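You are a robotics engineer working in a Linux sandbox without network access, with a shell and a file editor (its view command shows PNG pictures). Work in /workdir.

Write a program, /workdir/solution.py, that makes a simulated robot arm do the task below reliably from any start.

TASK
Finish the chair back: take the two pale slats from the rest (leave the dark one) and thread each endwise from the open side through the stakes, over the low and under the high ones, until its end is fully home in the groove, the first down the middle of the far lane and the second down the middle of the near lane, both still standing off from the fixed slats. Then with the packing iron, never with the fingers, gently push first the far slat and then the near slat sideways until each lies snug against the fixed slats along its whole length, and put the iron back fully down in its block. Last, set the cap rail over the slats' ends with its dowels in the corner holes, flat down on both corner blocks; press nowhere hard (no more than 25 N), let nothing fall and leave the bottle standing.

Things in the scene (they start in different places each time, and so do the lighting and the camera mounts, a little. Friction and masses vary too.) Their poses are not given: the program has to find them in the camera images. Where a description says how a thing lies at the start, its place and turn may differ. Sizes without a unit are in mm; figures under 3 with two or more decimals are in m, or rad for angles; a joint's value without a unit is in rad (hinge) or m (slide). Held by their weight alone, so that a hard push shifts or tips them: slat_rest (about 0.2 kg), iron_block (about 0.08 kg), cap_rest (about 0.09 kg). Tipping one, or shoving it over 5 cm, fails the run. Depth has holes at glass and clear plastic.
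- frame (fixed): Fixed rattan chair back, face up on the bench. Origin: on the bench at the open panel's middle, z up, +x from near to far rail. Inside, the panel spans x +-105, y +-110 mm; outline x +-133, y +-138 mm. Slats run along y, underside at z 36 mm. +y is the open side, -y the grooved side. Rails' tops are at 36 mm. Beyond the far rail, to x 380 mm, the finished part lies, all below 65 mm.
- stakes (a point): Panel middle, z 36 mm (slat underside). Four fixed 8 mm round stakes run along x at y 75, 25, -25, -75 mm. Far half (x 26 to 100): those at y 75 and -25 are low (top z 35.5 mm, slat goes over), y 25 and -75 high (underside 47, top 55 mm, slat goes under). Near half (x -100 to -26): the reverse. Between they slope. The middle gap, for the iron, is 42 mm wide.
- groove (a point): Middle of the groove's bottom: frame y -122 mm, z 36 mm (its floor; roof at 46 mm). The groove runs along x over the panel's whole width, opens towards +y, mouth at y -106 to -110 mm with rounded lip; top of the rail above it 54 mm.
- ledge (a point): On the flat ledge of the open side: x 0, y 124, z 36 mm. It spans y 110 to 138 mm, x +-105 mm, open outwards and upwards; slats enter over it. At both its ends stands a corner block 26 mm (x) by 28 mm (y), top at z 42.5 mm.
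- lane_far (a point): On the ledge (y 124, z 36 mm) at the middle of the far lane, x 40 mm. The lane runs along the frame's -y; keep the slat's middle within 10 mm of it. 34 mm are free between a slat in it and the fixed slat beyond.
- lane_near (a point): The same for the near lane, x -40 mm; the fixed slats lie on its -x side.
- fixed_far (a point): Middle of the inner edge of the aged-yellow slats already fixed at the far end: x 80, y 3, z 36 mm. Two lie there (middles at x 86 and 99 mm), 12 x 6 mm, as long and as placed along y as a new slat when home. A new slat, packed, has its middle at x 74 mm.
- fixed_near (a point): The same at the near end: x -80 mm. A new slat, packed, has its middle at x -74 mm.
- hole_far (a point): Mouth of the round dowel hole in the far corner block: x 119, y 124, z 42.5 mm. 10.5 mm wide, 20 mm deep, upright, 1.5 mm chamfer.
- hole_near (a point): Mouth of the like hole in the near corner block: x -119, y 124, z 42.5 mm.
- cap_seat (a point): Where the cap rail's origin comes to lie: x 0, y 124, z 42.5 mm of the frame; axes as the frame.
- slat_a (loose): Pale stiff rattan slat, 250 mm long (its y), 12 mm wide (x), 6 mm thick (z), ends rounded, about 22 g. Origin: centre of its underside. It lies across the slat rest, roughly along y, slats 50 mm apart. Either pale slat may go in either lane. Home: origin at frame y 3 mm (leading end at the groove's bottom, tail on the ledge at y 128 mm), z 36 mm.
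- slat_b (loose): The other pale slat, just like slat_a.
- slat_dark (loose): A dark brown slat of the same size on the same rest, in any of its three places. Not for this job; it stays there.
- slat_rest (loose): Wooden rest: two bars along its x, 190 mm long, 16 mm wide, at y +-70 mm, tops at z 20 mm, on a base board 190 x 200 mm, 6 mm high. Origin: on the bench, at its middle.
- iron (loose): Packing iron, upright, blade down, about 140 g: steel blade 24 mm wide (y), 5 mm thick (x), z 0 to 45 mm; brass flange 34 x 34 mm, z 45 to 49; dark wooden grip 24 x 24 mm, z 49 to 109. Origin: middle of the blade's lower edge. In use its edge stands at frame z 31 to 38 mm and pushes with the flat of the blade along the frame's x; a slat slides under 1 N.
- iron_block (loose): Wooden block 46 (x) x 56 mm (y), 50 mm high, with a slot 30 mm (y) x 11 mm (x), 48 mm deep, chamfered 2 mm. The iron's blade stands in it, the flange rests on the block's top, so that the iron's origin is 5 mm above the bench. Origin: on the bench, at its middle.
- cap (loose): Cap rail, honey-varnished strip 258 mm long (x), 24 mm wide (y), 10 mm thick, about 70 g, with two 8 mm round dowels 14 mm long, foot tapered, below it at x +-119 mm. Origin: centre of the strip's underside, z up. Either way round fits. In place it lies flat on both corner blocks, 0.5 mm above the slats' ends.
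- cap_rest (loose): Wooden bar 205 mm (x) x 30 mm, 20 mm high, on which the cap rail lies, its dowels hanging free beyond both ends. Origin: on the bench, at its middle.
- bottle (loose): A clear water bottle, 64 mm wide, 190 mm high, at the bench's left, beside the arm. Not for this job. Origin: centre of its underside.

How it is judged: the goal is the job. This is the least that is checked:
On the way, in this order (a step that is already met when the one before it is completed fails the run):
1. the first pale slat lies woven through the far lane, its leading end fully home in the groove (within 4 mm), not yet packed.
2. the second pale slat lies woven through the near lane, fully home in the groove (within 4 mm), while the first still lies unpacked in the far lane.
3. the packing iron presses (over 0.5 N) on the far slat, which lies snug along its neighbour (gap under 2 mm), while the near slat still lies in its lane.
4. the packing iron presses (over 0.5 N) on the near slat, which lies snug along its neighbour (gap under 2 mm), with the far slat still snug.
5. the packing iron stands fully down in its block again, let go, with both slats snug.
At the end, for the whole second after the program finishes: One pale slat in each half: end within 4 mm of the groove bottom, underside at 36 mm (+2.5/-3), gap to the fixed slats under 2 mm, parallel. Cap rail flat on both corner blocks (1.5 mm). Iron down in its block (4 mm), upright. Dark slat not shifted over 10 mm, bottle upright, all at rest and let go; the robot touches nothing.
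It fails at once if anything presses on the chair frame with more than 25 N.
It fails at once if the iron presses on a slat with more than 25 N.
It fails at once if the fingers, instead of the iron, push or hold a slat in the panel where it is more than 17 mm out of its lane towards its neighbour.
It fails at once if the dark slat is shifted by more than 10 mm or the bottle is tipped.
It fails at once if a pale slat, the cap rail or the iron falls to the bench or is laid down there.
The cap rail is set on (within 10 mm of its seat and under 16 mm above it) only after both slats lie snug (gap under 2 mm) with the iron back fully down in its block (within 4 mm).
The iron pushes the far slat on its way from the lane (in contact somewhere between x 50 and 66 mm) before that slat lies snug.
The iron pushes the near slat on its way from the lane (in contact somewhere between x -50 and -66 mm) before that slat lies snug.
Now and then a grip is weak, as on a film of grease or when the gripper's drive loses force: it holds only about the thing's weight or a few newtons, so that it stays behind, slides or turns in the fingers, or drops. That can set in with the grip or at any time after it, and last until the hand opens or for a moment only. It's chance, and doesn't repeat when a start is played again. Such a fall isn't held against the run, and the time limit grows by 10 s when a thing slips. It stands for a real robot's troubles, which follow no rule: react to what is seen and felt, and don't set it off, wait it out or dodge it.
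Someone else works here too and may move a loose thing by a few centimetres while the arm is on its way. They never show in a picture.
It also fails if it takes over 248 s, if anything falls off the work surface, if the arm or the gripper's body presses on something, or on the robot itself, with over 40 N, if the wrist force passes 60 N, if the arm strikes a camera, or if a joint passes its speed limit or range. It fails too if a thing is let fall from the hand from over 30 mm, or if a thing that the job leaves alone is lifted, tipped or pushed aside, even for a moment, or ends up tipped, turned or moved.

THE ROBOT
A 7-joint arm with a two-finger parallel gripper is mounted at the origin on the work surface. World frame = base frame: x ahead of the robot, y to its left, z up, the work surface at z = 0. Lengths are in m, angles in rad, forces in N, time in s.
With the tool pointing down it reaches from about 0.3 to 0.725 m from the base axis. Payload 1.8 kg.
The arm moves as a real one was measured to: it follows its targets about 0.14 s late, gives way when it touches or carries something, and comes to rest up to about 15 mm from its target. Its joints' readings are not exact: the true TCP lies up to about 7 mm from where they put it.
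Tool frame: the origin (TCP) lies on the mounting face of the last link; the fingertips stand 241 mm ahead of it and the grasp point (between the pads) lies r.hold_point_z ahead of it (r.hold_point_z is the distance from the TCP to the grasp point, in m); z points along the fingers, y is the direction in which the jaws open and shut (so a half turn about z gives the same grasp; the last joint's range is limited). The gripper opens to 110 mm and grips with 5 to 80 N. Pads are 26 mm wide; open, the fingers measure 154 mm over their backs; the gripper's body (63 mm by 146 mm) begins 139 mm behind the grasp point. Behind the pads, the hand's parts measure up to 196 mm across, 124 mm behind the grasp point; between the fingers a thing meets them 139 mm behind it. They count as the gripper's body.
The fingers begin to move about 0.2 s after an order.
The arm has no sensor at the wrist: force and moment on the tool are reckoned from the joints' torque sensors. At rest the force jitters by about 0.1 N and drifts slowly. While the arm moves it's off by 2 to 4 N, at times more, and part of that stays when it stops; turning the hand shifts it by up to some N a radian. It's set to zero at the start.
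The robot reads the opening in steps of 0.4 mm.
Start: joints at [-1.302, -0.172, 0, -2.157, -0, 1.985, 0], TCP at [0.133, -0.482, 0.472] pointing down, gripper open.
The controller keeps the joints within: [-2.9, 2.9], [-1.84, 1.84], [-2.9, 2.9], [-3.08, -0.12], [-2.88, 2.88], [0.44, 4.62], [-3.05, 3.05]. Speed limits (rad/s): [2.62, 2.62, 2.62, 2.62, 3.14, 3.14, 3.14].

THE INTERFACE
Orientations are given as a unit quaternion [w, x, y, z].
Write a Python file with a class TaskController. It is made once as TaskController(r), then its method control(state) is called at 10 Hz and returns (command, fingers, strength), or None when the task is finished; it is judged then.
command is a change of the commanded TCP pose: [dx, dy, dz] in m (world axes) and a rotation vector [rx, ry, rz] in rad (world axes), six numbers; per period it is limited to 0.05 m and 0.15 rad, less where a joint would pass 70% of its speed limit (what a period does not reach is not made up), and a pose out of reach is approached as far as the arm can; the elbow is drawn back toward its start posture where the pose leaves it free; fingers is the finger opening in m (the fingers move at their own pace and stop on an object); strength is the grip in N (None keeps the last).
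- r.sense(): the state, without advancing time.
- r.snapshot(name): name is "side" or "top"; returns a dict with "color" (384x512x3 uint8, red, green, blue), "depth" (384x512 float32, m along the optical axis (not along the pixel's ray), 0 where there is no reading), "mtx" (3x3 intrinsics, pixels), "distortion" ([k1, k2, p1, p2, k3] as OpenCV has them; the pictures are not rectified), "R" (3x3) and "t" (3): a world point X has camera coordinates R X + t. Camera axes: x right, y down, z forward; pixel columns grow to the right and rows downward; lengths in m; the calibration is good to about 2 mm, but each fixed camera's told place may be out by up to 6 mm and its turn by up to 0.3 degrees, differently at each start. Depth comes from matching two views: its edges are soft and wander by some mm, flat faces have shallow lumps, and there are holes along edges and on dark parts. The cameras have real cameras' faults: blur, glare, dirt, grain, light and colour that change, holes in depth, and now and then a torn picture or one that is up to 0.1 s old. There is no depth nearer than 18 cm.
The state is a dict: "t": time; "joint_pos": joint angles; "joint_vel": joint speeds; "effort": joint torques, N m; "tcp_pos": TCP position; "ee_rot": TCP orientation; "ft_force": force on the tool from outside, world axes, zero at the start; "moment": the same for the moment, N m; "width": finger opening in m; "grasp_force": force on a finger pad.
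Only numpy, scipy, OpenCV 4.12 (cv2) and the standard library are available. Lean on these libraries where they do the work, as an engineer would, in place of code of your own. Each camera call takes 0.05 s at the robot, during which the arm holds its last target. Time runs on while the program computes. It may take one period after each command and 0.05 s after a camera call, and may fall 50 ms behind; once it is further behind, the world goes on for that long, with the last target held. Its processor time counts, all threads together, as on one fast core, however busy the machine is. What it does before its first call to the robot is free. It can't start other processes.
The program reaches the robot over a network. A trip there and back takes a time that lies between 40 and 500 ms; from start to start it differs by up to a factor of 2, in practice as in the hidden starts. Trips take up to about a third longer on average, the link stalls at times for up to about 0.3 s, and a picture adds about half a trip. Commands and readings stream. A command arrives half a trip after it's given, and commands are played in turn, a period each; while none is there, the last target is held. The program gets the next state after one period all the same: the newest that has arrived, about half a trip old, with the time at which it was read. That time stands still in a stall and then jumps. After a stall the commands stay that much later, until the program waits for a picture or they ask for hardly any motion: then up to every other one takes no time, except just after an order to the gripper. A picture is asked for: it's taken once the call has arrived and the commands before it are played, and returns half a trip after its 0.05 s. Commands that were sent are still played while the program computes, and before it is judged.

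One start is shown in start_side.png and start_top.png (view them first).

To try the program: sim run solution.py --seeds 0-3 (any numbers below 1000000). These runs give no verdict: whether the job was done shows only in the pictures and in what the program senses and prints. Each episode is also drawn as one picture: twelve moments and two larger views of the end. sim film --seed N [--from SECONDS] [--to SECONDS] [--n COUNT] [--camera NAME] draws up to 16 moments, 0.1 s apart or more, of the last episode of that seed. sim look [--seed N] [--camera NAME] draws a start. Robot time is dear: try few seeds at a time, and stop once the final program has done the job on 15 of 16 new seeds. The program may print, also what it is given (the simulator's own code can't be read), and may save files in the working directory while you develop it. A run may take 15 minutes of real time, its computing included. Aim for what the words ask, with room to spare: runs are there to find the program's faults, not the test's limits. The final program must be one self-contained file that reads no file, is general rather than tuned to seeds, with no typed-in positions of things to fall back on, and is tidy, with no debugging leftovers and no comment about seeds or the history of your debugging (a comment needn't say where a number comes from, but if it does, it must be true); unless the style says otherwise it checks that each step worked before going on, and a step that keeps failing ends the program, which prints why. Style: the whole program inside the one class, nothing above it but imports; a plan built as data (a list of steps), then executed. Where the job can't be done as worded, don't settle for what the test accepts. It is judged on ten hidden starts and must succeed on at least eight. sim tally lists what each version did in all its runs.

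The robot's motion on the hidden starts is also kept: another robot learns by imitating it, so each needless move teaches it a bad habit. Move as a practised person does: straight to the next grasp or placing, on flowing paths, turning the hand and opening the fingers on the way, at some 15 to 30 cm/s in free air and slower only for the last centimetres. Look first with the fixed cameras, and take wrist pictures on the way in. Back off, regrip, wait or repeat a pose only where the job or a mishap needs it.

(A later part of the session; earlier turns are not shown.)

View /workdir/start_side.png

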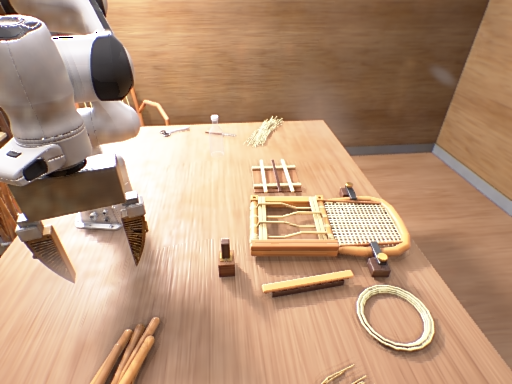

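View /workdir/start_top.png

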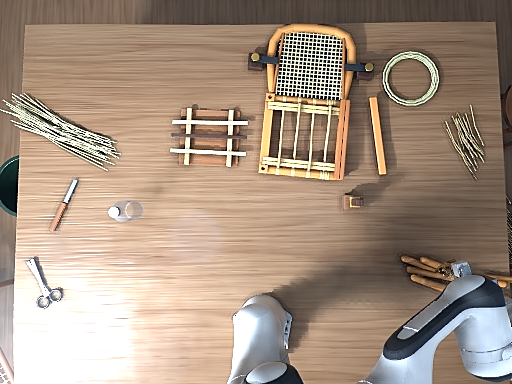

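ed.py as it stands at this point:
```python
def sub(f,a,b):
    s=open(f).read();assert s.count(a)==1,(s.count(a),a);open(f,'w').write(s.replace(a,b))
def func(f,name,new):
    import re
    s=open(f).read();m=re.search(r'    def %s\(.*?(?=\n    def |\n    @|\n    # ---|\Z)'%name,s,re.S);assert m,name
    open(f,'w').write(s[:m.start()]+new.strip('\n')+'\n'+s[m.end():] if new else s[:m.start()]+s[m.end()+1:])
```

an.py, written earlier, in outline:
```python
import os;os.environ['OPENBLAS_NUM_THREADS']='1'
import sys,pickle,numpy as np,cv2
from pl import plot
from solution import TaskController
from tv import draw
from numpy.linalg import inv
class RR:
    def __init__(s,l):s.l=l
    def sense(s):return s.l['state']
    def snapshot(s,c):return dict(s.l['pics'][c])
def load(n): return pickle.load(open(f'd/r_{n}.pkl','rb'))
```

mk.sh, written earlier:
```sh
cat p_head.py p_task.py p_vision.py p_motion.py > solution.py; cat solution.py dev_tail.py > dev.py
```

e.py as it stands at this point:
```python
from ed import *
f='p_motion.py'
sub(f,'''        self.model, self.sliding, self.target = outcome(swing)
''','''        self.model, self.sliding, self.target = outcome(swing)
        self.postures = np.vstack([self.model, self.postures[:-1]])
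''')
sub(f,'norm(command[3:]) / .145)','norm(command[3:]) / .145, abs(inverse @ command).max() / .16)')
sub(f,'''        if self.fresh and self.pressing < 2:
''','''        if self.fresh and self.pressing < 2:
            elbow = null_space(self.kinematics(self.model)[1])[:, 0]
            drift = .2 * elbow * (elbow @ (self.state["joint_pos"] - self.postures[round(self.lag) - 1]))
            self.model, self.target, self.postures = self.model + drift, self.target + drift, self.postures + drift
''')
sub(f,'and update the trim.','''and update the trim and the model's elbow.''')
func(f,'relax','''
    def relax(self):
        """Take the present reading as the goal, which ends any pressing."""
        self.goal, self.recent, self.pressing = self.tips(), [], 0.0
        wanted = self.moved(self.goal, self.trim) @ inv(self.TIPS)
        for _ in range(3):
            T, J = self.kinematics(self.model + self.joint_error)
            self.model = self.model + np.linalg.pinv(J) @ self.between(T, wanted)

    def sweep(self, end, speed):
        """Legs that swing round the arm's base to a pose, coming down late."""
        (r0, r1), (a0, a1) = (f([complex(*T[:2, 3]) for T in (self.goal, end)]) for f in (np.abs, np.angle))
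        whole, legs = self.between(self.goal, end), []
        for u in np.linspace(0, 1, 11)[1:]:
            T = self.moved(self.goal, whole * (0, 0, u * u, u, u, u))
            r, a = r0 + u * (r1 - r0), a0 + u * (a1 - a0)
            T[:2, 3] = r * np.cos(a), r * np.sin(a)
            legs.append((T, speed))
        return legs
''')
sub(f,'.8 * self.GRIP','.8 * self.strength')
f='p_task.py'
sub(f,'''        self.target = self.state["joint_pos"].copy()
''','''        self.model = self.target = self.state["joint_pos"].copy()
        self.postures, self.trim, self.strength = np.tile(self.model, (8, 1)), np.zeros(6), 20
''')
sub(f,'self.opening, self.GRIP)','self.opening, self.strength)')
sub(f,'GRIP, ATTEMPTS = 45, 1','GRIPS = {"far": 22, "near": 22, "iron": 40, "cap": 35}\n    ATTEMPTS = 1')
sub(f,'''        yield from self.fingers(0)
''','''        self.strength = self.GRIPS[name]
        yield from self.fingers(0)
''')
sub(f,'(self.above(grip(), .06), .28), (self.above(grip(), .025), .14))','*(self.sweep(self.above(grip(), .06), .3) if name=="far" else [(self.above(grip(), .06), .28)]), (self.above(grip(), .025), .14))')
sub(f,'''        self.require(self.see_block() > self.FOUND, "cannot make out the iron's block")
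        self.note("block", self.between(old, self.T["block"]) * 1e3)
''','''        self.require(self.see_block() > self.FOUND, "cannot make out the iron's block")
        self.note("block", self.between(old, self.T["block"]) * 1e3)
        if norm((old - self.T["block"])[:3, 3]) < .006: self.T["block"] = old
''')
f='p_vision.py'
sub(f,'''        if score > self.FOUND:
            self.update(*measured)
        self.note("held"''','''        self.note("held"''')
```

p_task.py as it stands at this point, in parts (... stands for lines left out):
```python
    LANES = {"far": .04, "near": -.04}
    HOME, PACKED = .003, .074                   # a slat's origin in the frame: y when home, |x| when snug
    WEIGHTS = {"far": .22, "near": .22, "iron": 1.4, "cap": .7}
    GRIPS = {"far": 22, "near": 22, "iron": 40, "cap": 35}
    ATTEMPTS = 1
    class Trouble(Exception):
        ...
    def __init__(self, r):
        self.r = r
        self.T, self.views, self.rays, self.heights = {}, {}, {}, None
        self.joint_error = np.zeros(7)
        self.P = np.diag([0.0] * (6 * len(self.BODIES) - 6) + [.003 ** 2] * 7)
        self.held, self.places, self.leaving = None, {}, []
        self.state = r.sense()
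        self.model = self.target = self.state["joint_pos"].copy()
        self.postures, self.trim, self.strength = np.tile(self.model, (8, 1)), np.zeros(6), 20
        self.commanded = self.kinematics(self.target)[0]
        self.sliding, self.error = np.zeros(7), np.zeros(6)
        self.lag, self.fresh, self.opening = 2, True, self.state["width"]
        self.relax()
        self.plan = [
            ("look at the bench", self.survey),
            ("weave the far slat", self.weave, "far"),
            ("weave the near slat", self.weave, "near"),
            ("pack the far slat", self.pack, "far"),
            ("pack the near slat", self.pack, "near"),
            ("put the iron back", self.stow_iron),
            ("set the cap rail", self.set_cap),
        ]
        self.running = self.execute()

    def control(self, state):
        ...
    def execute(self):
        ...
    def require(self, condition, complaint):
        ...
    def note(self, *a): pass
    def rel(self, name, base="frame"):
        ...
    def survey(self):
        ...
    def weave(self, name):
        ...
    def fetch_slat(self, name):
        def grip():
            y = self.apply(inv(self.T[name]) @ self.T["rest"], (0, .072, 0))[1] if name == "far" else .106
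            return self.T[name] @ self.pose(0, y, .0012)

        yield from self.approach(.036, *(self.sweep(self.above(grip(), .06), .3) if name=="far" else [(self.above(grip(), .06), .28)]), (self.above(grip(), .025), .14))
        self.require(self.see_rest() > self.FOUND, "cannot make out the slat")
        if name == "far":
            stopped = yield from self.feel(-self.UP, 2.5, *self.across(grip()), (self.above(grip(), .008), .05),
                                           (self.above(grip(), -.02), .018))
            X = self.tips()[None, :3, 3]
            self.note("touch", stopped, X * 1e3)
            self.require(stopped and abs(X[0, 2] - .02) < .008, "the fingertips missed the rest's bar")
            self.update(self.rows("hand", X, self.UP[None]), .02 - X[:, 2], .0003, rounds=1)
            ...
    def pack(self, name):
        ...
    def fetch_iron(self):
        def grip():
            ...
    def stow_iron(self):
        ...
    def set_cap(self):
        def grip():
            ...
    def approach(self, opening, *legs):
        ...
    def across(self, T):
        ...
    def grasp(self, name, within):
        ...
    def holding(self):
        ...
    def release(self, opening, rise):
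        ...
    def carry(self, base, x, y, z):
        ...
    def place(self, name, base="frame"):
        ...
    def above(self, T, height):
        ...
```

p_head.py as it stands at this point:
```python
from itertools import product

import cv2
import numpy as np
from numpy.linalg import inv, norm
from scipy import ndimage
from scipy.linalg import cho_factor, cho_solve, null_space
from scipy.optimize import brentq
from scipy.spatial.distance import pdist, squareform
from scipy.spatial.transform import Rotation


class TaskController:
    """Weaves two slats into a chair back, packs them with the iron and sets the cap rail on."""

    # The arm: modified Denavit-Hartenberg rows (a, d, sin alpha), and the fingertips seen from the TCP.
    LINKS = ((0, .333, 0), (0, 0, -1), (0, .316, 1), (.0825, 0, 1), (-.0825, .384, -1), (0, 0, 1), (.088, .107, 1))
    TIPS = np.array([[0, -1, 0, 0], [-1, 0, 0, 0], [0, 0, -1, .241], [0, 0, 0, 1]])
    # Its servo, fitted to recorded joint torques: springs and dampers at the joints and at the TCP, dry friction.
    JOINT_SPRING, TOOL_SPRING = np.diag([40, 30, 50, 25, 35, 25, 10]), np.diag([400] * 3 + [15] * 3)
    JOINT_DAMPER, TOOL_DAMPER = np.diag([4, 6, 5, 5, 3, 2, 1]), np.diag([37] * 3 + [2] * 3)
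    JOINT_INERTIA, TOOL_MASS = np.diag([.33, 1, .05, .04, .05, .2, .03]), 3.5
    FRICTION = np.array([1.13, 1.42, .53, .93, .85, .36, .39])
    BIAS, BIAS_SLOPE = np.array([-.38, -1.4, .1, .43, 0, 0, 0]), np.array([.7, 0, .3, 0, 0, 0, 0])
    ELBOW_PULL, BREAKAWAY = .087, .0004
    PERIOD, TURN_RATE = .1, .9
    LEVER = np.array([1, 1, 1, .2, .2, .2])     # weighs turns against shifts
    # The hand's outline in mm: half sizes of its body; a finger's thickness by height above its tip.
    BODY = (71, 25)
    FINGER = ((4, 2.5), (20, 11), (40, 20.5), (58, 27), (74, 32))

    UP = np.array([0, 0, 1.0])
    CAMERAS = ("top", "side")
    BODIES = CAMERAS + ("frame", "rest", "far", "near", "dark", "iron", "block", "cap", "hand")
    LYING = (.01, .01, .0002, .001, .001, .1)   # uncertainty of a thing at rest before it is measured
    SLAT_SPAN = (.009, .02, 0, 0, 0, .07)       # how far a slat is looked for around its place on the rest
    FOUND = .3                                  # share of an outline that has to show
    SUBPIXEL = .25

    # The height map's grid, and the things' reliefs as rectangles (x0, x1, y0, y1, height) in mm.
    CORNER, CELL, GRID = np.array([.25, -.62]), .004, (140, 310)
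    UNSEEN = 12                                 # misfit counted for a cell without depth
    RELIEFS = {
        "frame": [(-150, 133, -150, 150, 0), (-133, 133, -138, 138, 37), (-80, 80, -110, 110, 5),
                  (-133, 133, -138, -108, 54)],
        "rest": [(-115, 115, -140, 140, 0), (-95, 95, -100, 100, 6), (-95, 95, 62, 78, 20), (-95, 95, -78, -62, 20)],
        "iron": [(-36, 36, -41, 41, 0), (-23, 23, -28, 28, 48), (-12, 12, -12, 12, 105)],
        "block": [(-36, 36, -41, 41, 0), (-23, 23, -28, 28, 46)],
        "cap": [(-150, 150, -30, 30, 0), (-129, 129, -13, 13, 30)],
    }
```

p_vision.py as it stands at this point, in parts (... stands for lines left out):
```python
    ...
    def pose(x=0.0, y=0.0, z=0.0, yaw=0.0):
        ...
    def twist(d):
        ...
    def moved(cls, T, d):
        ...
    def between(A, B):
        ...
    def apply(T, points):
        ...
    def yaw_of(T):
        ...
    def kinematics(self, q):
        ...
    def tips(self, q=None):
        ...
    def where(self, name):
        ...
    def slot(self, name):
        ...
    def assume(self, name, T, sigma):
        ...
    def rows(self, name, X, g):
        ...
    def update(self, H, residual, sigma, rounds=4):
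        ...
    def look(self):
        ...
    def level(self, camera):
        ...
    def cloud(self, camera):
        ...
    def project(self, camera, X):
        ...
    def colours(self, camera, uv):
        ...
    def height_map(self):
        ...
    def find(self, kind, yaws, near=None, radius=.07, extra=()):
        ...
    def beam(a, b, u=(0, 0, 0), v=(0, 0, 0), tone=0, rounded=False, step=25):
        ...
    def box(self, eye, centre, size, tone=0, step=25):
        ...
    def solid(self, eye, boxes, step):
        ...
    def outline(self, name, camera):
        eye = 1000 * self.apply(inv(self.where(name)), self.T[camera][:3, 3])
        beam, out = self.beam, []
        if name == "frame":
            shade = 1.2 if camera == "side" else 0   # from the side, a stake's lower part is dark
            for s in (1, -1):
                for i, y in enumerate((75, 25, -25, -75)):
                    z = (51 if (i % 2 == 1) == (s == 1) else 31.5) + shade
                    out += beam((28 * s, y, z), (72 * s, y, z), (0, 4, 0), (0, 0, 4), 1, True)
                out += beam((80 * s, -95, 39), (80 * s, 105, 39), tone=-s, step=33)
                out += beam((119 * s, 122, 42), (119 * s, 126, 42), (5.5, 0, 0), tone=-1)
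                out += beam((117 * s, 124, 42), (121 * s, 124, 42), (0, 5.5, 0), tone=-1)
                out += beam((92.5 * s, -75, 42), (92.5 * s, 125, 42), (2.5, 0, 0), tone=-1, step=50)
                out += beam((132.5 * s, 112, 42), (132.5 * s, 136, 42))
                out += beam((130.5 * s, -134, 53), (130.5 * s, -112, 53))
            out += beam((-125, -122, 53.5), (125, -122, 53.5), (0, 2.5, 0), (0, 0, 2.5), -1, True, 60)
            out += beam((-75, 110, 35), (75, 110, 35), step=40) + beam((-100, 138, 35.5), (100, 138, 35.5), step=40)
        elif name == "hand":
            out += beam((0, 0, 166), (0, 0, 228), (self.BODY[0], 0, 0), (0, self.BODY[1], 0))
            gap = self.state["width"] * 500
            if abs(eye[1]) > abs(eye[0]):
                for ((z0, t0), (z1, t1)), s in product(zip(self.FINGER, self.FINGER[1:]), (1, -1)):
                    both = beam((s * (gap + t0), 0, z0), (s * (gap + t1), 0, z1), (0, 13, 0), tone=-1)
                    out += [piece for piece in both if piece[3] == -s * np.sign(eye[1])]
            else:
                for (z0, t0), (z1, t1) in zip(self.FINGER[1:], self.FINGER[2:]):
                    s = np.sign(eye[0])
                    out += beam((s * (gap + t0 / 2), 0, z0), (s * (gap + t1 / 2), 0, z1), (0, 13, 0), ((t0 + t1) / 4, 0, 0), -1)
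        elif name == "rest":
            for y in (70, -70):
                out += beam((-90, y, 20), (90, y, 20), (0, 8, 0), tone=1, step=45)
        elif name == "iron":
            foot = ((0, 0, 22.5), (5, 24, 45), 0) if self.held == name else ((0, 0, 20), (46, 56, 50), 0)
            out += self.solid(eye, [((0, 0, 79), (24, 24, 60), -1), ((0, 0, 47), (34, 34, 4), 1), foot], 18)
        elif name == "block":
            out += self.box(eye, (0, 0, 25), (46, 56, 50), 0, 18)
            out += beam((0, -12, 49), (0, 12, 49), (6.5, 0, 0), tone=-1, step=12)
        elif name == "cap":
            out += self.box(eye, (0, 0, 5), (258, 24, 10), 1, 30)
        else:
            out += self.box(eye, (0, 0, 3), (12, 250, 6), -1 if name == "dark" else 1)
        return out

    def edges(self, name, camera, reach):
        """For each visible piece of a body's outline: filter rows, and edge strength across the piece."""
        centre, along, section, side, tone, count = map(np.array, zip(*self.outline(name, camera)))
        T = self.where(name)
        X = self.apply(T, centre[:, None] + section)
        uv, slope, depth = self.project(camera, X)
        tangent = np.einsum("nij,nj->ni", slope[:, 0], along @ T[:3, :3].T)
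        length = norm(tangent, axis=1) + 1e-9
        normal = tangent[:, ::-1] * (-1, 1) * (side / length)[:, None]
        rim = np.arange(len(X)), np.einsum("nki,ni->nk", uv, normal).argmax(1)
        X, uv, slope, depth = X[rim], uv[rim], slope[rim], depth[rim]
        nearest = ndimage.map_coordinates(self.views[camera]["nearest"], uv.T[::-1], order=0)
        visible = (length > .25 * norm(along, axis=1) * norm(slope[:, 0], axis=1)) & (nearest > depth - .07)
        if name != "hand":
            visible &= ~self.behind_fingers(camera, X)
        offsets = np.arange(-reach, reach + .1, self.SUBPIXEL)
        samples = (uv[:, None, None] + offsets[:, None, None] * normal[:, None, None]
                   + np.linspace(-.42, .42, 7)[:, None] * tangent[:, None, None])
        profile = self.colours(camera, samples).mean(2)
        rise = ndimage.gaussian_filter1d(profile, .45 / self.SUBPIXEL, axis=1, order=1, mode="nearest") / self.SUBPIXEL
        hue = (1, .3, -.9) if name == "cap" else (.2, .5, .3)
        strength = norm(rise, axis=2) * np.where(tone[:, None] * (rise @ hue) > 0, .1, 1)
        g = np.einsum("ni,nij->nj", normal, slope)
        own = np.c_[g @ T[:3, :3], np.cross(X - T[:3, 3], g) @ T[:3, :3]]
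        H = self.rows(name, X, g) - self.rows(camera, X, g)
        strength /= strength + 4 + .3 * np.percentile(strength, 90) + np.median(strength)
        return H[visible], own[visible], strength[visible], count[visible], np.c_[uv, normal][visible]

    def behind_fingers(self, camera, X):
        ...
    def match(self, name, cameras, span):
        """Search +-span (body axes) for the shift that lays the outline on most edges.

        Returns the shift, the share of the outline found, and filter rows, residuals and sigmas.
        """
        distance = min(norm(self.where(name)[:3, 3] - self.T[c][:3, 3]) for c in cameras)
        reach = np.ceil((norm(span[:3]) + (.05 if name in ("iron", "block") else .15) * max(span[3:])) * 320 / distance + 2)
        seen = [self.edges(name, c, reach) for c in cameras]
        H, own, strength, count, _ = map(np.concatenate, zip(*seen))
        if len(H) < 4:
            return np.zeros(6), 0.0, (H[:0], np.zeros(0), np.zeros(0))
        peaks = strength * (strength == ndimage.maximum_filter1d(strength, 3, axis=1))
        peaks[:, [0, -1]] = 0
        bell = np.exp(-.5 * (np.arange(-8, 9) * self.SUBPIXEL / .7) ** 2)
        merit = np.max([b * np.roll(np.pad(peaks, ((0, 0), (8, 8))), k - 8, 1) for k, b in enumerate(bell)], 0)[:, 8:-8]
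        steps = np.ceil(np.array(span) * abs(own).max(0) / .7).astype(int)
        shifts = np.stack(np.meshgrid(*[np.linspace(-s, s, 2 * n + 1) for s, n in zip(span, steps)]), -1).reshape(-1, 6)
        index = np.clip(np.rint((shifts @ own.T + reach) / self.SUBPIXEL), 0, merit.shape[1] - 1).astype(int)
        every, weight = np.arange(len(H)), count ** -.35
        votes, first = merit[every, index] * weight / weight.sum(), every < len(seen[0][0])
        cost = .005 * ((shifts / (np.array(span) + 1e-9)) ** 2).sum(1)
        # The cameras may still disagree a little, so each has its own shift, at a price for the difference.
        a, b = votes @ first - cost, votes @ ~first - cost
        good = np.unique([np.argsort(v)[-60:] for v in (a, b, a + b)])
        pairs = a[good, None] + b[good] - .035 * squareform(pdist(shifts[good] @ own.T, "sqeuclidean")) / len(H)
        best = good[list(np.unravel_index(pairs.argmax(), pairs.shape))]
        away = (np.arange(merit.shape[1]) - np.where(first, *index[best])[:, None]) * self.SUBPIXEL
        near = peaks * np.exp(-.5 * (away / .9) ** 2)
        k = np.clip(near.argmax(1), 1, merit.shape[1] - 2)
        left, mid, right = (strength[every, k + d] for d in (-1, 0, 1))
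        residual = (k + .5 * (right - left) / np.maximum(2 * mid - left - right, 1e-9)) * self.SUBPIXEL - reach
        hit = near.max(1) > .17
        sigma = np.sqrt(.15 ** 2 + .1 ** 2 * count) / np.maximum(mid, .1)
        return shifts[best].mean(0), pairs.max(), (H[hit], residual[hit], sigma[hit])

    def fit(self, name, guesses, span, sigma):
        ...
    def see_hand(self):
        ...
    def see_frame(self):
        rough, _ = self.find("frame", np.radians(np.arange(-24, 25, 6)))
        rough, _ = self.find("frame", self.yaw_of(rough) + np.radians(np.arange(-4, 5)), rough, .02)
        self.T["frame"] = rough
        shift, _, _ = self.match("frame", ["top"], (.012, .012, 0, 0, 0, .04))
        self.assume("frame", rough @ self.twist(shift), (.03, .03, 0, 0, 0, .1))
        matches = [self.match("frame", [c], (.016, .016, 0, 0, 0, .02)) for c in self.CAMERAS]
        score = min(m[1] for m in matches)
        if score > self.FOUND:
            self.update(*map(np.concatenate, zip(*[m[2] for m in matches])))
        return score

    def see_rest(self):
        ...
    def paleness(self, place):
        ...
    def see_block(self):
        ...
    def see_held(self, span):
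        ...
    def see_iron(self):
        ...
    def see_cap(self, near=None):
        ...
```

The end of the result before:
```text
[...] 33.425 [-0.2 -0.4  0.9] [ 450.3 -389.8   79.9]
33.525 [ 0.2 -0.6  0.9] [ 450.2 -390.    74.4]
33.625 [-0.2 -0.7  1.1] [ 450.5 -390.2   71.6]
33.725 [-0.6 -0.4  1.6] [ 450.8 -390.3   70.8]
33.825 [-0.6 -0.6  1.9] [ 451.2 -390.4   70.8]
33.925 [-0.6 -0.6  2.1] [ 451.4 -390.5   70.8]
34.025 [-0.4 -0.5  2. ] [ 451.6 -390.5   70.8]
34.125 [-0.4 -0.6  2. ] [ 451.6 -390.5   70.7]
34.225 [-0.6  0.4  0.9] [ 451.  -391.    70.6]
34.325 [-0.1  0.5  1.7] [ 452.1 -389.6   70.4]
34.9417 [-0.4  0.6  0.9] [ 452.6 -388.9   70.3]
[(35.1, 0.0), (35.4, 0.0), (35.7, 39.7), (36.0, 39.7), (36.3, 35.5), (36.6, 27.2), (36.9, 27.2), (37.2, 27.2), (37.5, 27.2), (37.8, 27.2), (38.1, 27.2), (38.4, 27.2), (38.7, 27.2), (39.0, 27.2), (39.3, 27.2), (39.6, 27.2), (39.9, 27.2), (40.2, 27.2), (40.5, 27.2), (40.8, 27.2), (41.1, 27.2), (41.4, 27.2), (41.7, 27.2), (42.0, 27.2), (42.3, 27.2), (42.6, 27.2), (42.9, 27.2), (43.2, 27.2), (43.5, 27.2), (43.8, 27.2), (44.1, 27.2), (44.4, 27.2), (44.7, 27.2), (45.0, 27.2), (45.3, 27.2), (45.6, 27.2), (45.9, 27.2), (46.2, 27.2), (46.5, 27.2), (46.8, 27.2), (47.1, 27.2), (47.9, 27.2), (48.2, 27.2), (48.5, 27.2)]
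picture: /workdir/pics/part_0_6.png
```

```bash
cd /workdir; cat > e.py <<'E'
from ed import *
f='p_vision.py'
func(f,'update','''
    def update(self, H, residual, sigma):
        """Kalman update that plays down outliers. Columns of H beyond the state's are passing biases of unit size."""
        n = len(self.P)
        PH, noise = block_diag(self.P, np.eye(H.shape[1] - n)) @ H.T, sigma ** 2 * np.ones(len(H))
        S = H @ PH
        for _ in range(4):
            factor = cho_factor(S + np.diag(noise))
            step = PH @ cho_solve(factor, residual)
            noise = sigma ** 2 * (1 + ((residual - H @ step) / .6) ** 2)
        self.P = self.P - PH[:n] @ cho_solve(factor, PH[:n].T)
        self.P = (self.P + self.P.T) / 2
        self.joint_error = self.joint_error + step[self.slot("hand")]
        for name in self.T:
            self.T[name] = self.T[name] @ self.twist(step[self.slot(name)])
''')
sub(f,', rounds=1','');sub('p_task.py',', rounds=1','')
sub('p_head.py','import cho_factor','import block_diag, cho_factor')
sub('p_head.py','half sizes of its body',"its body's centre and size")
sub('p_head.py','BODY = (71, 25)','BODY = (0, 0, 196), (143, 50, 68)')
sub(f,'''            out += beam((0, 0, 166), (0, 0, 228), (self.BODY[0], 0, 0), (0, self.BODY[1], 0))
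            gap = self.state["width"] * 500
            if abs''','''            gap = self.state["width"] * 500
            for piece in self.box(eye, *self.BODY, step=18):
                x, _, z = 1000 * piece[0] - self.BODY[0]
                by_wrist, by_finger = z > 30 and x < 35, z < -30 and abs(abs(x) - gap - 27) < 21 and abs(x) < 70
                out += [] if by_wrist or by_finger or camera == "top" and x < 50 else [piece]
            if camera == "top":
                pass
            elif abs''')
sub(f,'return H[visible], own[visible], strength[visible], count[visible], np.c_[uv, normal][visible]','return [a[visible] for a in (H, own, strength, count, np.c_[uv, normal], np.sign(rise.sum(2)), tone, centre)]')
sub(f,'H, own, strength, count, _ = map','H, own, strength, count, _, brighter, tone, centre = map')
sub(f,'''        return shifts[best].mean(0), pairs.max(), (H''','''        # In each camera, bright areas bloom over their edges and a body may look a little thick or thin.
        biases = .3 * np.c_[brighter[every, k], abs(tone)]
        H = np.c_[H, biases * first[:, None], biases * ~first[:, None]]
        self.dbg = own[hit], centre[hit], first[hit]
        return shifts[best].mean(0), pairs.max(), (H''')
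sub(f,'''self.update(*map(np.concatenate, zip(*[m[2] for m in matches])))''','''self.update(*map(np.concatenate, zip(*[m[2] for m in matches])))''')
E
python3 e.py; sh mk.sh; cat > bun.py <<'E'
from an import *
import glob
from scipy.linalg import block_diag
np.set_printoptions(precision=2)
N=np.zeros((7,7));b=np.zeros(7);R=[]
for f in sorted(glob.glob('d/r_*.pkl')):
    L,K,_,_=pickle.load(open(f,'rb'))
    r=RR(K[0]);c=TaskController(r);c.look();c.see_frame();c.see_rest();c.see_iron();c.see_cap()
    n=len(c.P);Hs=[];Bs=[];rs=[];ss=[];Gs=[];sh=[]
    for l in K[:9]:
        if abs(l['state']['joint_vel']).max()>.3: continue
        r.l=l;c.look()
        for cam,span in (('side',(.012,0,.012,0,0,0) if abs(c.yaw_of(c.tips()))<.8 else (0,.012,.012,0,0,0)),('top',(.008,.008,0,0,0,0))):
            s,sc,(H,res,sg)=c.match('hand',[cam],span)
            if cam=='top':sh.append('%.2f/%d'%(sc,len(H)))
            if sc<.4: continue
            own,ce,_=c.dbg;ce=ce*1e3-c.BODY[0];hb=np.array(c.BODY[1])/2;body=ce[:,2]>-50
            on=lambda k:(abs(abs(ce[:,k])-hb[k])<.1)*body
            G=np.c_[own[:,0]*np.sign(ce[:,0])*on(0),own[:,1]*np.sign(ce[:,1])*on(1),own[:,2]*on(2)*(ce[:,2]<0),own[:,2]*on(2)*(ce[:,2]>0),own[:,1]*body,own[:,2]*~body,0*res]*1e-3
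            Hs.append(H[:,:n]);Bs.append(H[:,n:]);rs.append(res);ss.append(sg);Gs.append(G)
    i=min((i for i,l in enumerate(L) if l['st']['t']<9.5),key=lambda i:c.tips(L[i]['st']['joint_pos'])[2,3]);c.state=L[i]['st'];X=c.tips()[None,:3,3]
    Hs.append(c.rows('hand',X,c.UP[None])*1e3);Bs.append(np.zeros((1,1)));rs.append(20-X[:,2]*1e3);ss.append([.3]);Gs.append(np.eye(7)[6:])
    H,res,sg,G=map(np.concatenate,(Hs,rs,ss,Gs));B=block_diag(*Bs);S0=H@c.P@H.T+B@B.T;w=sg**2
    for _ in range(4):
        Si=np.linalg.inv(S0+G@G.T*4+np.diag(w));e=w*(Si@res);w=sg**2*(1+(e/.6)**2)
    Si=np.linalg.inv(S0+np.diag(w));N+=G.T@Si@G;b+=G.T@Si@res;R.append((c.P@H.T@Si,res,G))
    print(f,len(res),'rms %.2f'%e.std(),'touch',rs[-1],*sh)
x=np.linalg.solve(N,b);print('hx hy z0 z1 yoff fingerz pen',x,np.sqrt(np.diag(np.linalg.inv(N))))
E=np.array([(K@(r-G@x))[-7:]*1e3 for K,r,G in R]);print(E,E.mean(0),E.std(0))
E
python3 bun.py
```

```text
d/r_10683.pkl 149 rms 0.27 touch [3.4] 0.66/5 0.70/6 0.64/7 0.00/0 0.00/0
d/r_13408.pkl 227 rms 0.34 touch [3.17] 0.00/0 0.67/6 0.67/7 0.63/7 0.64/8 0.00/0 0.00/0 0.00/0 0.00/0
d/r_17060.pkl 262 rms 0.31 touch [3.13] 0.00/0 0.57/6 0.58/7 0.62/6 0.56/7 0.58/5 0.59/7 0.56/6
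d/r_22615.pkl 175 rms 0.32 touch [3.02] 0.47/3 0.49/5 0.57/6 0.40/5 0.59/8 0.39/6 0.24/4
d/r_2678.pkl 149 rms 0.33 touch [3.39] 0.00/0 0.68/6 0.68/7 0.68/7 0.58/7
d/r_28616.pkl 256 rms 0.79 touch [3.54] 0.00/0 0.63/6 0.63/7 0.50/7 0.51/7 0.61/6 0.60/6 0.00/0 0.00/0
d/r_3809.pkl 255 rms 0.44 touch [3.21] 0.76/4 0.72/6 0.70/7 0.69/7 0.69/7 0.66/6 0.71/6 0.00/0 0.00/0
d/r_45896.pkl 230 rms 0.40 touch [3.06] 0.00/0 0.64/6 0.70/7 0.63/6 0.57/7 0.00/0 0.00/0 0.00/0 0.00/0
d/r_5954.pkl 244 rms 0.50 touch [3.2] 0.00/0 0.67/6 0.67/7 0.67/7 0.68/8 0.00/0 0.59/4 0.00/0 0.74/4
d/r_6250.pkl 218 rms 0.41 touch [3.22] 0.00/0 0.66/6 0.67/7 0.67/6 0.65/7 0.00/0 0.63/4 0.00/0 0.00/0
d/r_6912.pkl 165 rms 0.45 touch [3.17] 0.66/4 0.64/7 0.68/8 0.67/7 0.66/7
d/r_8079.pkl 190 rms 0.71 touch [3.03] 0.70/4 0.56/6 0.53/7 0.54/6 0.47/5 0.00/0 0.00/0 0.00/0 0.49/4
hx hy z0 z1 yoff fingerz pen [ 0.65 -0.71 -2.53 -0.55  0.45 -3.43  0.91] [0.04 0.09 0.37 0.36 0.11 0.45 0.36]
[[ 3.82 -1.29  3.54  2.33 -0.15  1.63  0.62]
 [ 3.09 -2.9   3.34  0.37  2.05  1.94  1.42]
 [ 4.46 -1.41  2.28  1.48  1.73  2.83  0.39]
 [ 3.   -0.67  5.21  3.3   0.19  0.65  0.77]
 [ 2.39 -0.02  4.49  4.8  -0.49  1.73 -0.31]
 [ 0.97 -1.67  4.39  3.73  2.13  0.45 -0.98]
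 [ 0.4  -2.08  4.81  1.14  1.74 -2.08 -6.34]
 [ 2.36 -4.31  4.03 -1.78  1.    0.43 -0.14]
 [ 4.59 -1.25  3.24  2.77  0.37  0.59 -0.28]
 [ 0.38 -1.43  4.38  2.19  1.97  1.8   0.11]
 [ 2.07 -1.45  2.49  2.84 -0.11  0.59  0.29]
 [ 3.31  0.95  3.22  6.69  3.89  2.3  -1.15]] [ 2.57 -1.46  3.78  2.49  1.19  1.07 -0.47] [1.37 1.27 0.87 2.06 1.23 1.22 1.9 ]
```

```bash
cd /workdir; cat > e.py <<'E'
from ed import *
sub('p_head.py','BODY = (0, 0, 196), (143, 50, 68)','BODY = (0, 0, 194.5), (144, 49, 70)')
sub('p_head.py','((4, 2.5), (20, 11), (40, 20.5), (58, 27), (74, 32))','((2, 3), (17, 11), (37, 20.5), (55, 27), (71, 32))')
sub('p_head.py','    # Its servo','    # Offsets of its joint readings, measured from pictures and touches; refined during the job.\n    JOINT_OFFSETS = np.array([2.6, -1.5, 3.8, 2.5, 1.2, 1.1, 0]) / 1000\n    # Its servo')
sub('p_task.py','self.joint_error = np.zeros(7)','self.joint_error = self.JOINT_OFFSETS')
f='bun.py'
sub(f,'N=np.zeros((7,7));b=np.zeros(7)','N=np.diag([1e-3]*7+[1/16]*7);b=np.r_[np.zeros(7),-TaskController.JOINT_OFFSETS*1e3/16]')
sub(f,'B=block_diag(*Bs);','B=block_diag(*Bs);c.P[-7:,-7:]=np.eye(7)*SG**2;G=np.c_[G,H[:,-7:]*1e-3];')
sub(f,'import glob','import glob;SG=float(sys.argv[1])')
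sub(f,"'rms %.2f'%e.std(),","'rms %.2f'%e.std(),'ll %.0f'%(res@Si@res),")
E
python3 e.py; sh mk.sh; python3 bun.py .0002;python3 bun.py .002 | tail -13
```

```text
d/r_10683.pkl 166 rms 0.28 ll 90 touch [0.91] 0.68/7 0.72/7 0.72/8 0.00/0 0.00/0
d/r_13408.pkl 268 rms 0.37 ll 212 touch [0.62] 0.78/4 0.66/7 0.71/8 0.65/8 0.67/9 0.00/0 0.00/0 0.59/5 0.58/5
d/r_17060.pkl 302 rms 0.33 ll 150 touch [0.76] 0.65/6 0.62/7 0.59/8 0.66/7 0.67/8 0.57/6 0.60/8 0.62/8
d/r_22615.pkl 207 rms 0.38 ll 142 touch [0.63] 0.54/8 0.50/5 0.52/6 0.48/7 0.56/8 0.41/6 0.32/5
d/r_2678.pkl 168 rms 0.34 ll 111 touch [1.16] 0.69/4 0.68/7 0.69/8 0.69/8 0.67/8
d/r_28616.pkl 286 rms 0.41 ll 221 touch [1.34] 0.76/4 0.71/7 0.68/8 0.57/7 0.61/8 0.62/7 0.59/7 0.00/0 0.00/0
d/r_3809.pkl 284 rms 0.45 ll 210 touch [0.88] 0.66/7 0.69/7 0.66/8 0.61/8 0.64/8 0.72/7 0.73/7 0.00/0 0.72/4
d/r_45896.pkl 263 rms 0.38 ll 152 touch [0.71] 0.70/5 0.71/6 0.63/8 0.59/7 0.57/8 0.00/0 0.62/4 0.00/0 0.00/0
d/r_5954.pkl 278 rms 0.32 ll 163 touch [0.92] 0.67/4 0.68/7 0.66/8 0.69/7 0.69/9 0.54/4 0.52/6 0.00/0 0.00/0
d/r_6250.pkl 248 rms 0.34 ll 150 touch [0.99] 0.00/0 0.63/7 0.67/8 0.63/7 0.62/8 0.00/0 0.66/4 0.76/4 0.00/0
d/r_6912.pkl 185 rms 0.42 ll 128 touch [0.88] 0.69/6 0.65/8 0.69/9 0.66/8 0.63/8
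d/r_8079.pkl 236 rms 0.36 ll 223 touch [0.6] 0.69/7 0.67/6 0.61/7 0.62/6 0.60/7 0.00/0 0.65/4 0.68/4 0.55/5
hx hy z0 z1 yoff fingerz pen [ 0.24 -0.34 -1.11 -0.9   0.37 -1.72 -0.08 -1.62 -0.78  2.6   0.92  0.18 -1.06 -0.11] [0.04 0.08 0.53 0.53 0.1  0.61 0.54 0.98 0.71 0.9  0.77 0.44 1.27 1.13]
[[ 0.01  0.02 -0.    0.01 -0.01  0.02  0.  ]
 [ 0.   -0.    0.01 -0.04  0.03  0.01  0.01]
 [ 0.01  0.09 -0.02 -0.04  0.03 -0.01  0.01]
 [ 0.02  0.01  0.02  0.02  0.    0.01  0.  ]
 [-0.01 -0.09  0.01  0.13 -0.06  0.07 -0.01]
 [-0.01 -0.26  0.01  0.2   0.03  0.04  0.  ]
 [-0.02  0.19 -0.   -0.26  0.02 -0.16 -0.02]
 [ 0.    0.09 -0.   -0.22  0.05 -0.13  0.02]
 [ 0.03  0.02  0.01 -0.02 -0.02 -0.02  0.01]
 [-0.03 -0.02 -0.01  0.04  0.01  0.05 -0.  ]
 [-0.02 -0.03 -0.02  0.03 -0.03  0.01  0.01]
 [ 0.02 -0.04  0.    0.16 -0.06  0.11 -0.01]] [ 0. -0.  0.  0.  0.  0. -0.] [0.02 0.1  0.01 0.13 0.03 0.07 0.01]
hx hy z0 z1 yoff fingerz pen [ 0.24 -0.34 -1.63 -1.41  0.38 -2.25 -0.62 -1.74 -1.21  2.66  1.57  0.19 -2.18 -0.  ] [0.04 0.08 0.56 0.57 0.1  0.64 0.58 1.16 0.93 1.1  0.98 0.73 1.44 1.28]
[[ 0.72  0.48 -0.05  0.5  -0.19  0.6   0.31]
 [ 0.2  -0.88 -0.25 -1.65  0.52  1.35  0.08]
 [ 0.99  0.57 -1.08  0.48  0.79 -0.11  0.53]
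 [ 0.56  0.8   0.82  1.2   0.32  0.02  0.37]
 [-0.14  0.78  0.45  1.81 -0.55  0.75 -0.17]
 [-0.63 -1.05  0.19  0.82  1.08 -0.83 -0.31]
 [-1.21 -0.9   0.59 -1.68 -0.22 -2.96 -2.4 ]
 [ 0.   -1.87  0.02 -2.67  0.44 -1.71  0.2 ]
 [ 1.26 -0.2   0.16 -0.08 -0.75 -0.73  0.76]
 [-1.44 -0.03  0.23 -0.21  0.55  1.52 -0.49]
 [-0.51 -0.31 -0.4  -0.11 -0.88 -0.01  0.94]
 [ 0.42  1.93  0.94  2.62 -0.75  1.84  0.19]] [ 0.02 -0.06  0.13  0.08  0.03 -0.02 -0.  ] [0.81 0.99 0.53 1.45 0.64 1.33 0.83]
```

```bash
cd /workdir; cat > e.py <<'E'
from ed import *
sub('p_head.py','BODY = (0, 0, 194.5), (144, 49, 70)','BODY = (0, 0, 193.5), (144.5, 48.5, 70)')
sub('p_head.py','((2, 3), (17, 11), (37, 20.5), (55, 27), (71, 32))','((2, 3.5), (15.5, 11), (35.5, 20.5), (53.5, 27), (69.5, 32))')
sub('p_head.py','[2.6, -1.5, 3.8, 2.5, 1.2, 1.1, 0]','[1, -2.3, 6.4, 3.4, 1.4, 0, 0]')
sub('p_task.py','[.003 ** 2] * 7','[.001 ** 2] * 7')
E
python3 e.py; sh mk.sh; cat > cp.py <<'E'
from an import *
ims=[]
for n in (28616,3809,5954,6250,45896):
    L,K,T,je=load(n)
    r=RR(K[0]);c=TaskController(r);c.look();c.see_frame();c.see_rest();c.see_iron();c.see_cap()
    i=[i for i,l in enumerate(L) if l['held']=='cap'][0];c.state=L[i]['st'];print(n,'cap at grasp',c.rel('hand','cap'),'frame',c.between(T['frame'],c.T['frame'])*1e3)
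    for l in L[-9:]:
        c.state=l['st'];print('  ',l['st']['ft_force'],l['st']['moment']*10,c.rel('hand'))
    r.l=K[-1];c.look();c.held='cap';c.T['cap']=T['cap']
    ims.append(np.hstack([draw(c,'top',['cap','frame'],8,(45,60),c.apply(c.T['frame'],(-.11,.124,.04))),draw(c,'side',['cap'],12,(30,100))]))
cv2.imwrite('a.png',np.vstack(ims))
E
python3 cp.py
```

View /workdir/a.png

```text
28616 cap at grasp [  -2.4    1.1    3.     2.5   -0.6 1563.1] frame [3.2 0.1 0.  0.  0.  0.5]
   [-0.6  0.4 -0.8] [-0.1  0.6 -0.4] [  -2.6  123.    68.1   -0.3    2.4 1569.5]
   [-0.3  0.6 -0.4] [-0.5  0.6 -0.3] [  -1.7  123.1   67.3   -0.2    2.5 1569.5]
   [-0.4  0.3 -0.7] [-0.1  0.3 -0.4] [  -0.6  123.3   66.     0.1    2.5 1569.5]
   [-0.3  0.7 -0.6] [-0.4  0.4 -0.2] [   0.3  123.5   64.2    0.5    2.5 1569.5]
   [ 0.6  1.  -0.3] [-0.8  0.6  0.2] [   0.8  123.6   62.2    1.     2.5 1569.5]
   [ 0.1  1.4 -0.4] [-0.9  0.7 -0. ] [   1.   123.8   60.1    1.6    2.7 1569.6]
   [-2.1  0.8  5.7] [-1.9  9.9  0.2] [   1.1  123.8   58.8    2.     2.8 1569.6]
   [-2.1  0.8  7.7] [-1.7  9.2  0.1] [   1.   123.8   58.7    1.9    3.1 1569.6]
   [-2.8  0.8 10.4] [-1.6 11.8  0. ] [   1.   123.8   58.6    1.1    3.7 1569.6]
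3809 cap at grasp [   0.8    2.3    3.1   -1.3   -0.4 1562.6] frame [-0.8 -3.   0.   0.   0.   2.7]
   [-0.6 -2.5  0.1] [-6.2  3.5  3.7] [   3.2  127.    66.7   -2.    -0.9 1567.3]
   [-0.6 -2.  -0.1] [-5.   3.3  3.1] [   3.1  127.3   64.7   -1.8   -1.  1567.8]
   [-0.8 -1.6 -0.3] [-4.   3.5  3. ] [   3.   127.6   62.5   -1.4   -0.9 1568.2]
   [-0.9 -1.6 -0.4] [-4.   3.9  3.3] [   3.   127.8   60.3   -1.    -0.9 1568.3]
   [-2.3 -1.9  4.6] [-4.6  9.   3.1] [   3.   127.8   59.    -0.9   -0.8 1568.3]
   [-2.5 -1.9  5.7] [-4.3  9.5  3.1] [   3.   127.8   59.    -1.2   -0.6 1568.3]
   [-3.  -1.7  6.7] [-3.7 11.2  3.2] [   3.1  127.8   58.9   -1.5   -0.3 1568.2]
   [-3.3 -1.6  7.6] [-3.5 12.3  2.9] [   3.1  127.8   58.8   -1.8   -0.1 1568.2]
   [-4.  -1.6  9.8] [-3.4 14.9  3. ] [   3.1  127.8   58.7   -2.7    0.7 1568.2]
5954 cap at grasp [   3.1    0.4    2.4   -2.6   -2.6 1558.3] frame [-2.8 -2.2  0.   0.   0.   4. ]
   [-4.   0.9  4.1] [0.6 8.  2.4] [   5.4  125.7   56.7   -3.2   -1.6 1571.1]
   [-4.7  0.6  5.9] [ 0.6 10.2  2.1] [   5.3  125.7   56.5   -3.8   -1.6 1571.4]
   [-3.7  0.5  3.6] [0.1 7.4 2.3] [   5.2  125.5   55.7   -4.5   -1.6 1571.9]
   [-4.   0.4  4.9] [-0.   7.9  2.1] [   5.   125.4   54.1   -5.5   -2.3 1572.7]
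   [-4.4  0.3  5.2] [-0.2  9.   2. ] [   4.8  125.3   52.7   -6.4   -2.8 1572.9]
   [-4.8  0.5  5.7] [-0.  10.2  2.3] [   4.7  125.3   52.    -6.9   -3.  1573. ]
   [-5.4  0.7  6.5] [ 0.1 11.4  2.6] [   4.6  125.3   51.4   -7.4   -3.2 1573.1]
   [-6.2  0.8  9.1] [ 0.5 14.1  2.6] [   4.6  125.3   51.1   -7.7   -3.2 1573.2]
   [-7.   0.8 11.9] [ 0.8 16.8  2.5] [   4.6  125.3   51.    -8.2   -2.9 1573.2]
6250 cap at grasp [  -0.5    5.1    2.3    0.3   -1.4 1573.4] frame [ 0.6 -3.8  0.   0.   0.   2.1]
   [ 4.7  0.1 -1.4] [-0.4  0.2 -2.3] [   2.4  129.6   67.5   -0.9   -0.1 1574.3]
   [ 4.6  0.1 -1.3] [-0.4  0.1 -2.2] [   2.4  129.6   67.3   -0.6   -0.5 1574.2]
   [ 4.7  0.1 -1.1] [-0.3  0.3 -2.3] [   2.3  129.6   66.8   -0.7   -0.9 1574.3]
   [ 4.9 -0.2 -0.9] [-0.2  0.4 -2.1] [   2.   129.7   65.7   -0.7   -1.  1574.6]
   [ 5.   0.4 -1. ] [-0.2  0.3 -2.5] [   1.8  130.    63.8   -0.6   -0.9 1575. ]
   [ 4.6  0.1 -1.2] [-0.3  0.4 -2.3] [   1.7  130.2   61.7   -0.3   -0.7 1575.2]
   [ 4.3  0.2 -1. ] [-0.2  0.5 -2.1] [   1.6  130.4   59.5    0.1   -0.6 1575.4]
   [2.  0.  6.4] [-1.4  8.7 -2.3] [   1.6  130.4   58.2    0.2   -0.4 1575.4]
   [ 1.8 -0.   8. ] [-1.4  9.3 -2.4] [   1.5  130.4   58.1   -0.4    0.3 1575.4]
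45896 cap at grasp [  -0.7    1.     2.9   -3.7   -2.5 1566.2] frame [ 1.6 -1.4  0.   0.   0.   1.6]
   [ 0.4 -1.7 -0.8] [1.8 0.9 2.7] [   2.   125.2   68.    -3.6   -3.1 1570.4]
   [ 0.4 -1.6 -0.6] [1.5 1.1 2.5] [   1.9  125.2   67.4   -3.8   -3.4 1570.6]
   [ 0.3 -1.7 -0.9] [2.  0.8 2.5] [   1.6  125.4   66.2   -4.    -3.5 1571. ]
   [ 0.6 -1.4 -0.4] [1.1 1.8 2.5] [   1.4  125.7   64.3   -3.8   -3.4 1571.5]
   [ 0.7 -1.5 -0.1] [0.7 2.4 2.9] [   1.3  126.    62.2   -3.5   -3.3 1571.8]
   [ 0.5 -2.4 -0.4] [2.  1.5 3.6] [   1.2  126.1   60.    -3.2   -3.2 1571.9]
   [-1.8 -2.5  5.6] [2.3 9.4 3.8] [   1.3  126.2   58.6   -3.1   -3.2 1571.9]
   [-1.9 -2.5  7.8] [2.4 9.7 3.8] [   1.3  126.2   58.5   -3.2   -3.  1571.9]
   [-2.5 -2.4  9.4] [ 2.7 11.5  3.8] [   1.3  126.2   58.5   -3.9   -2.3 1571.9]
```

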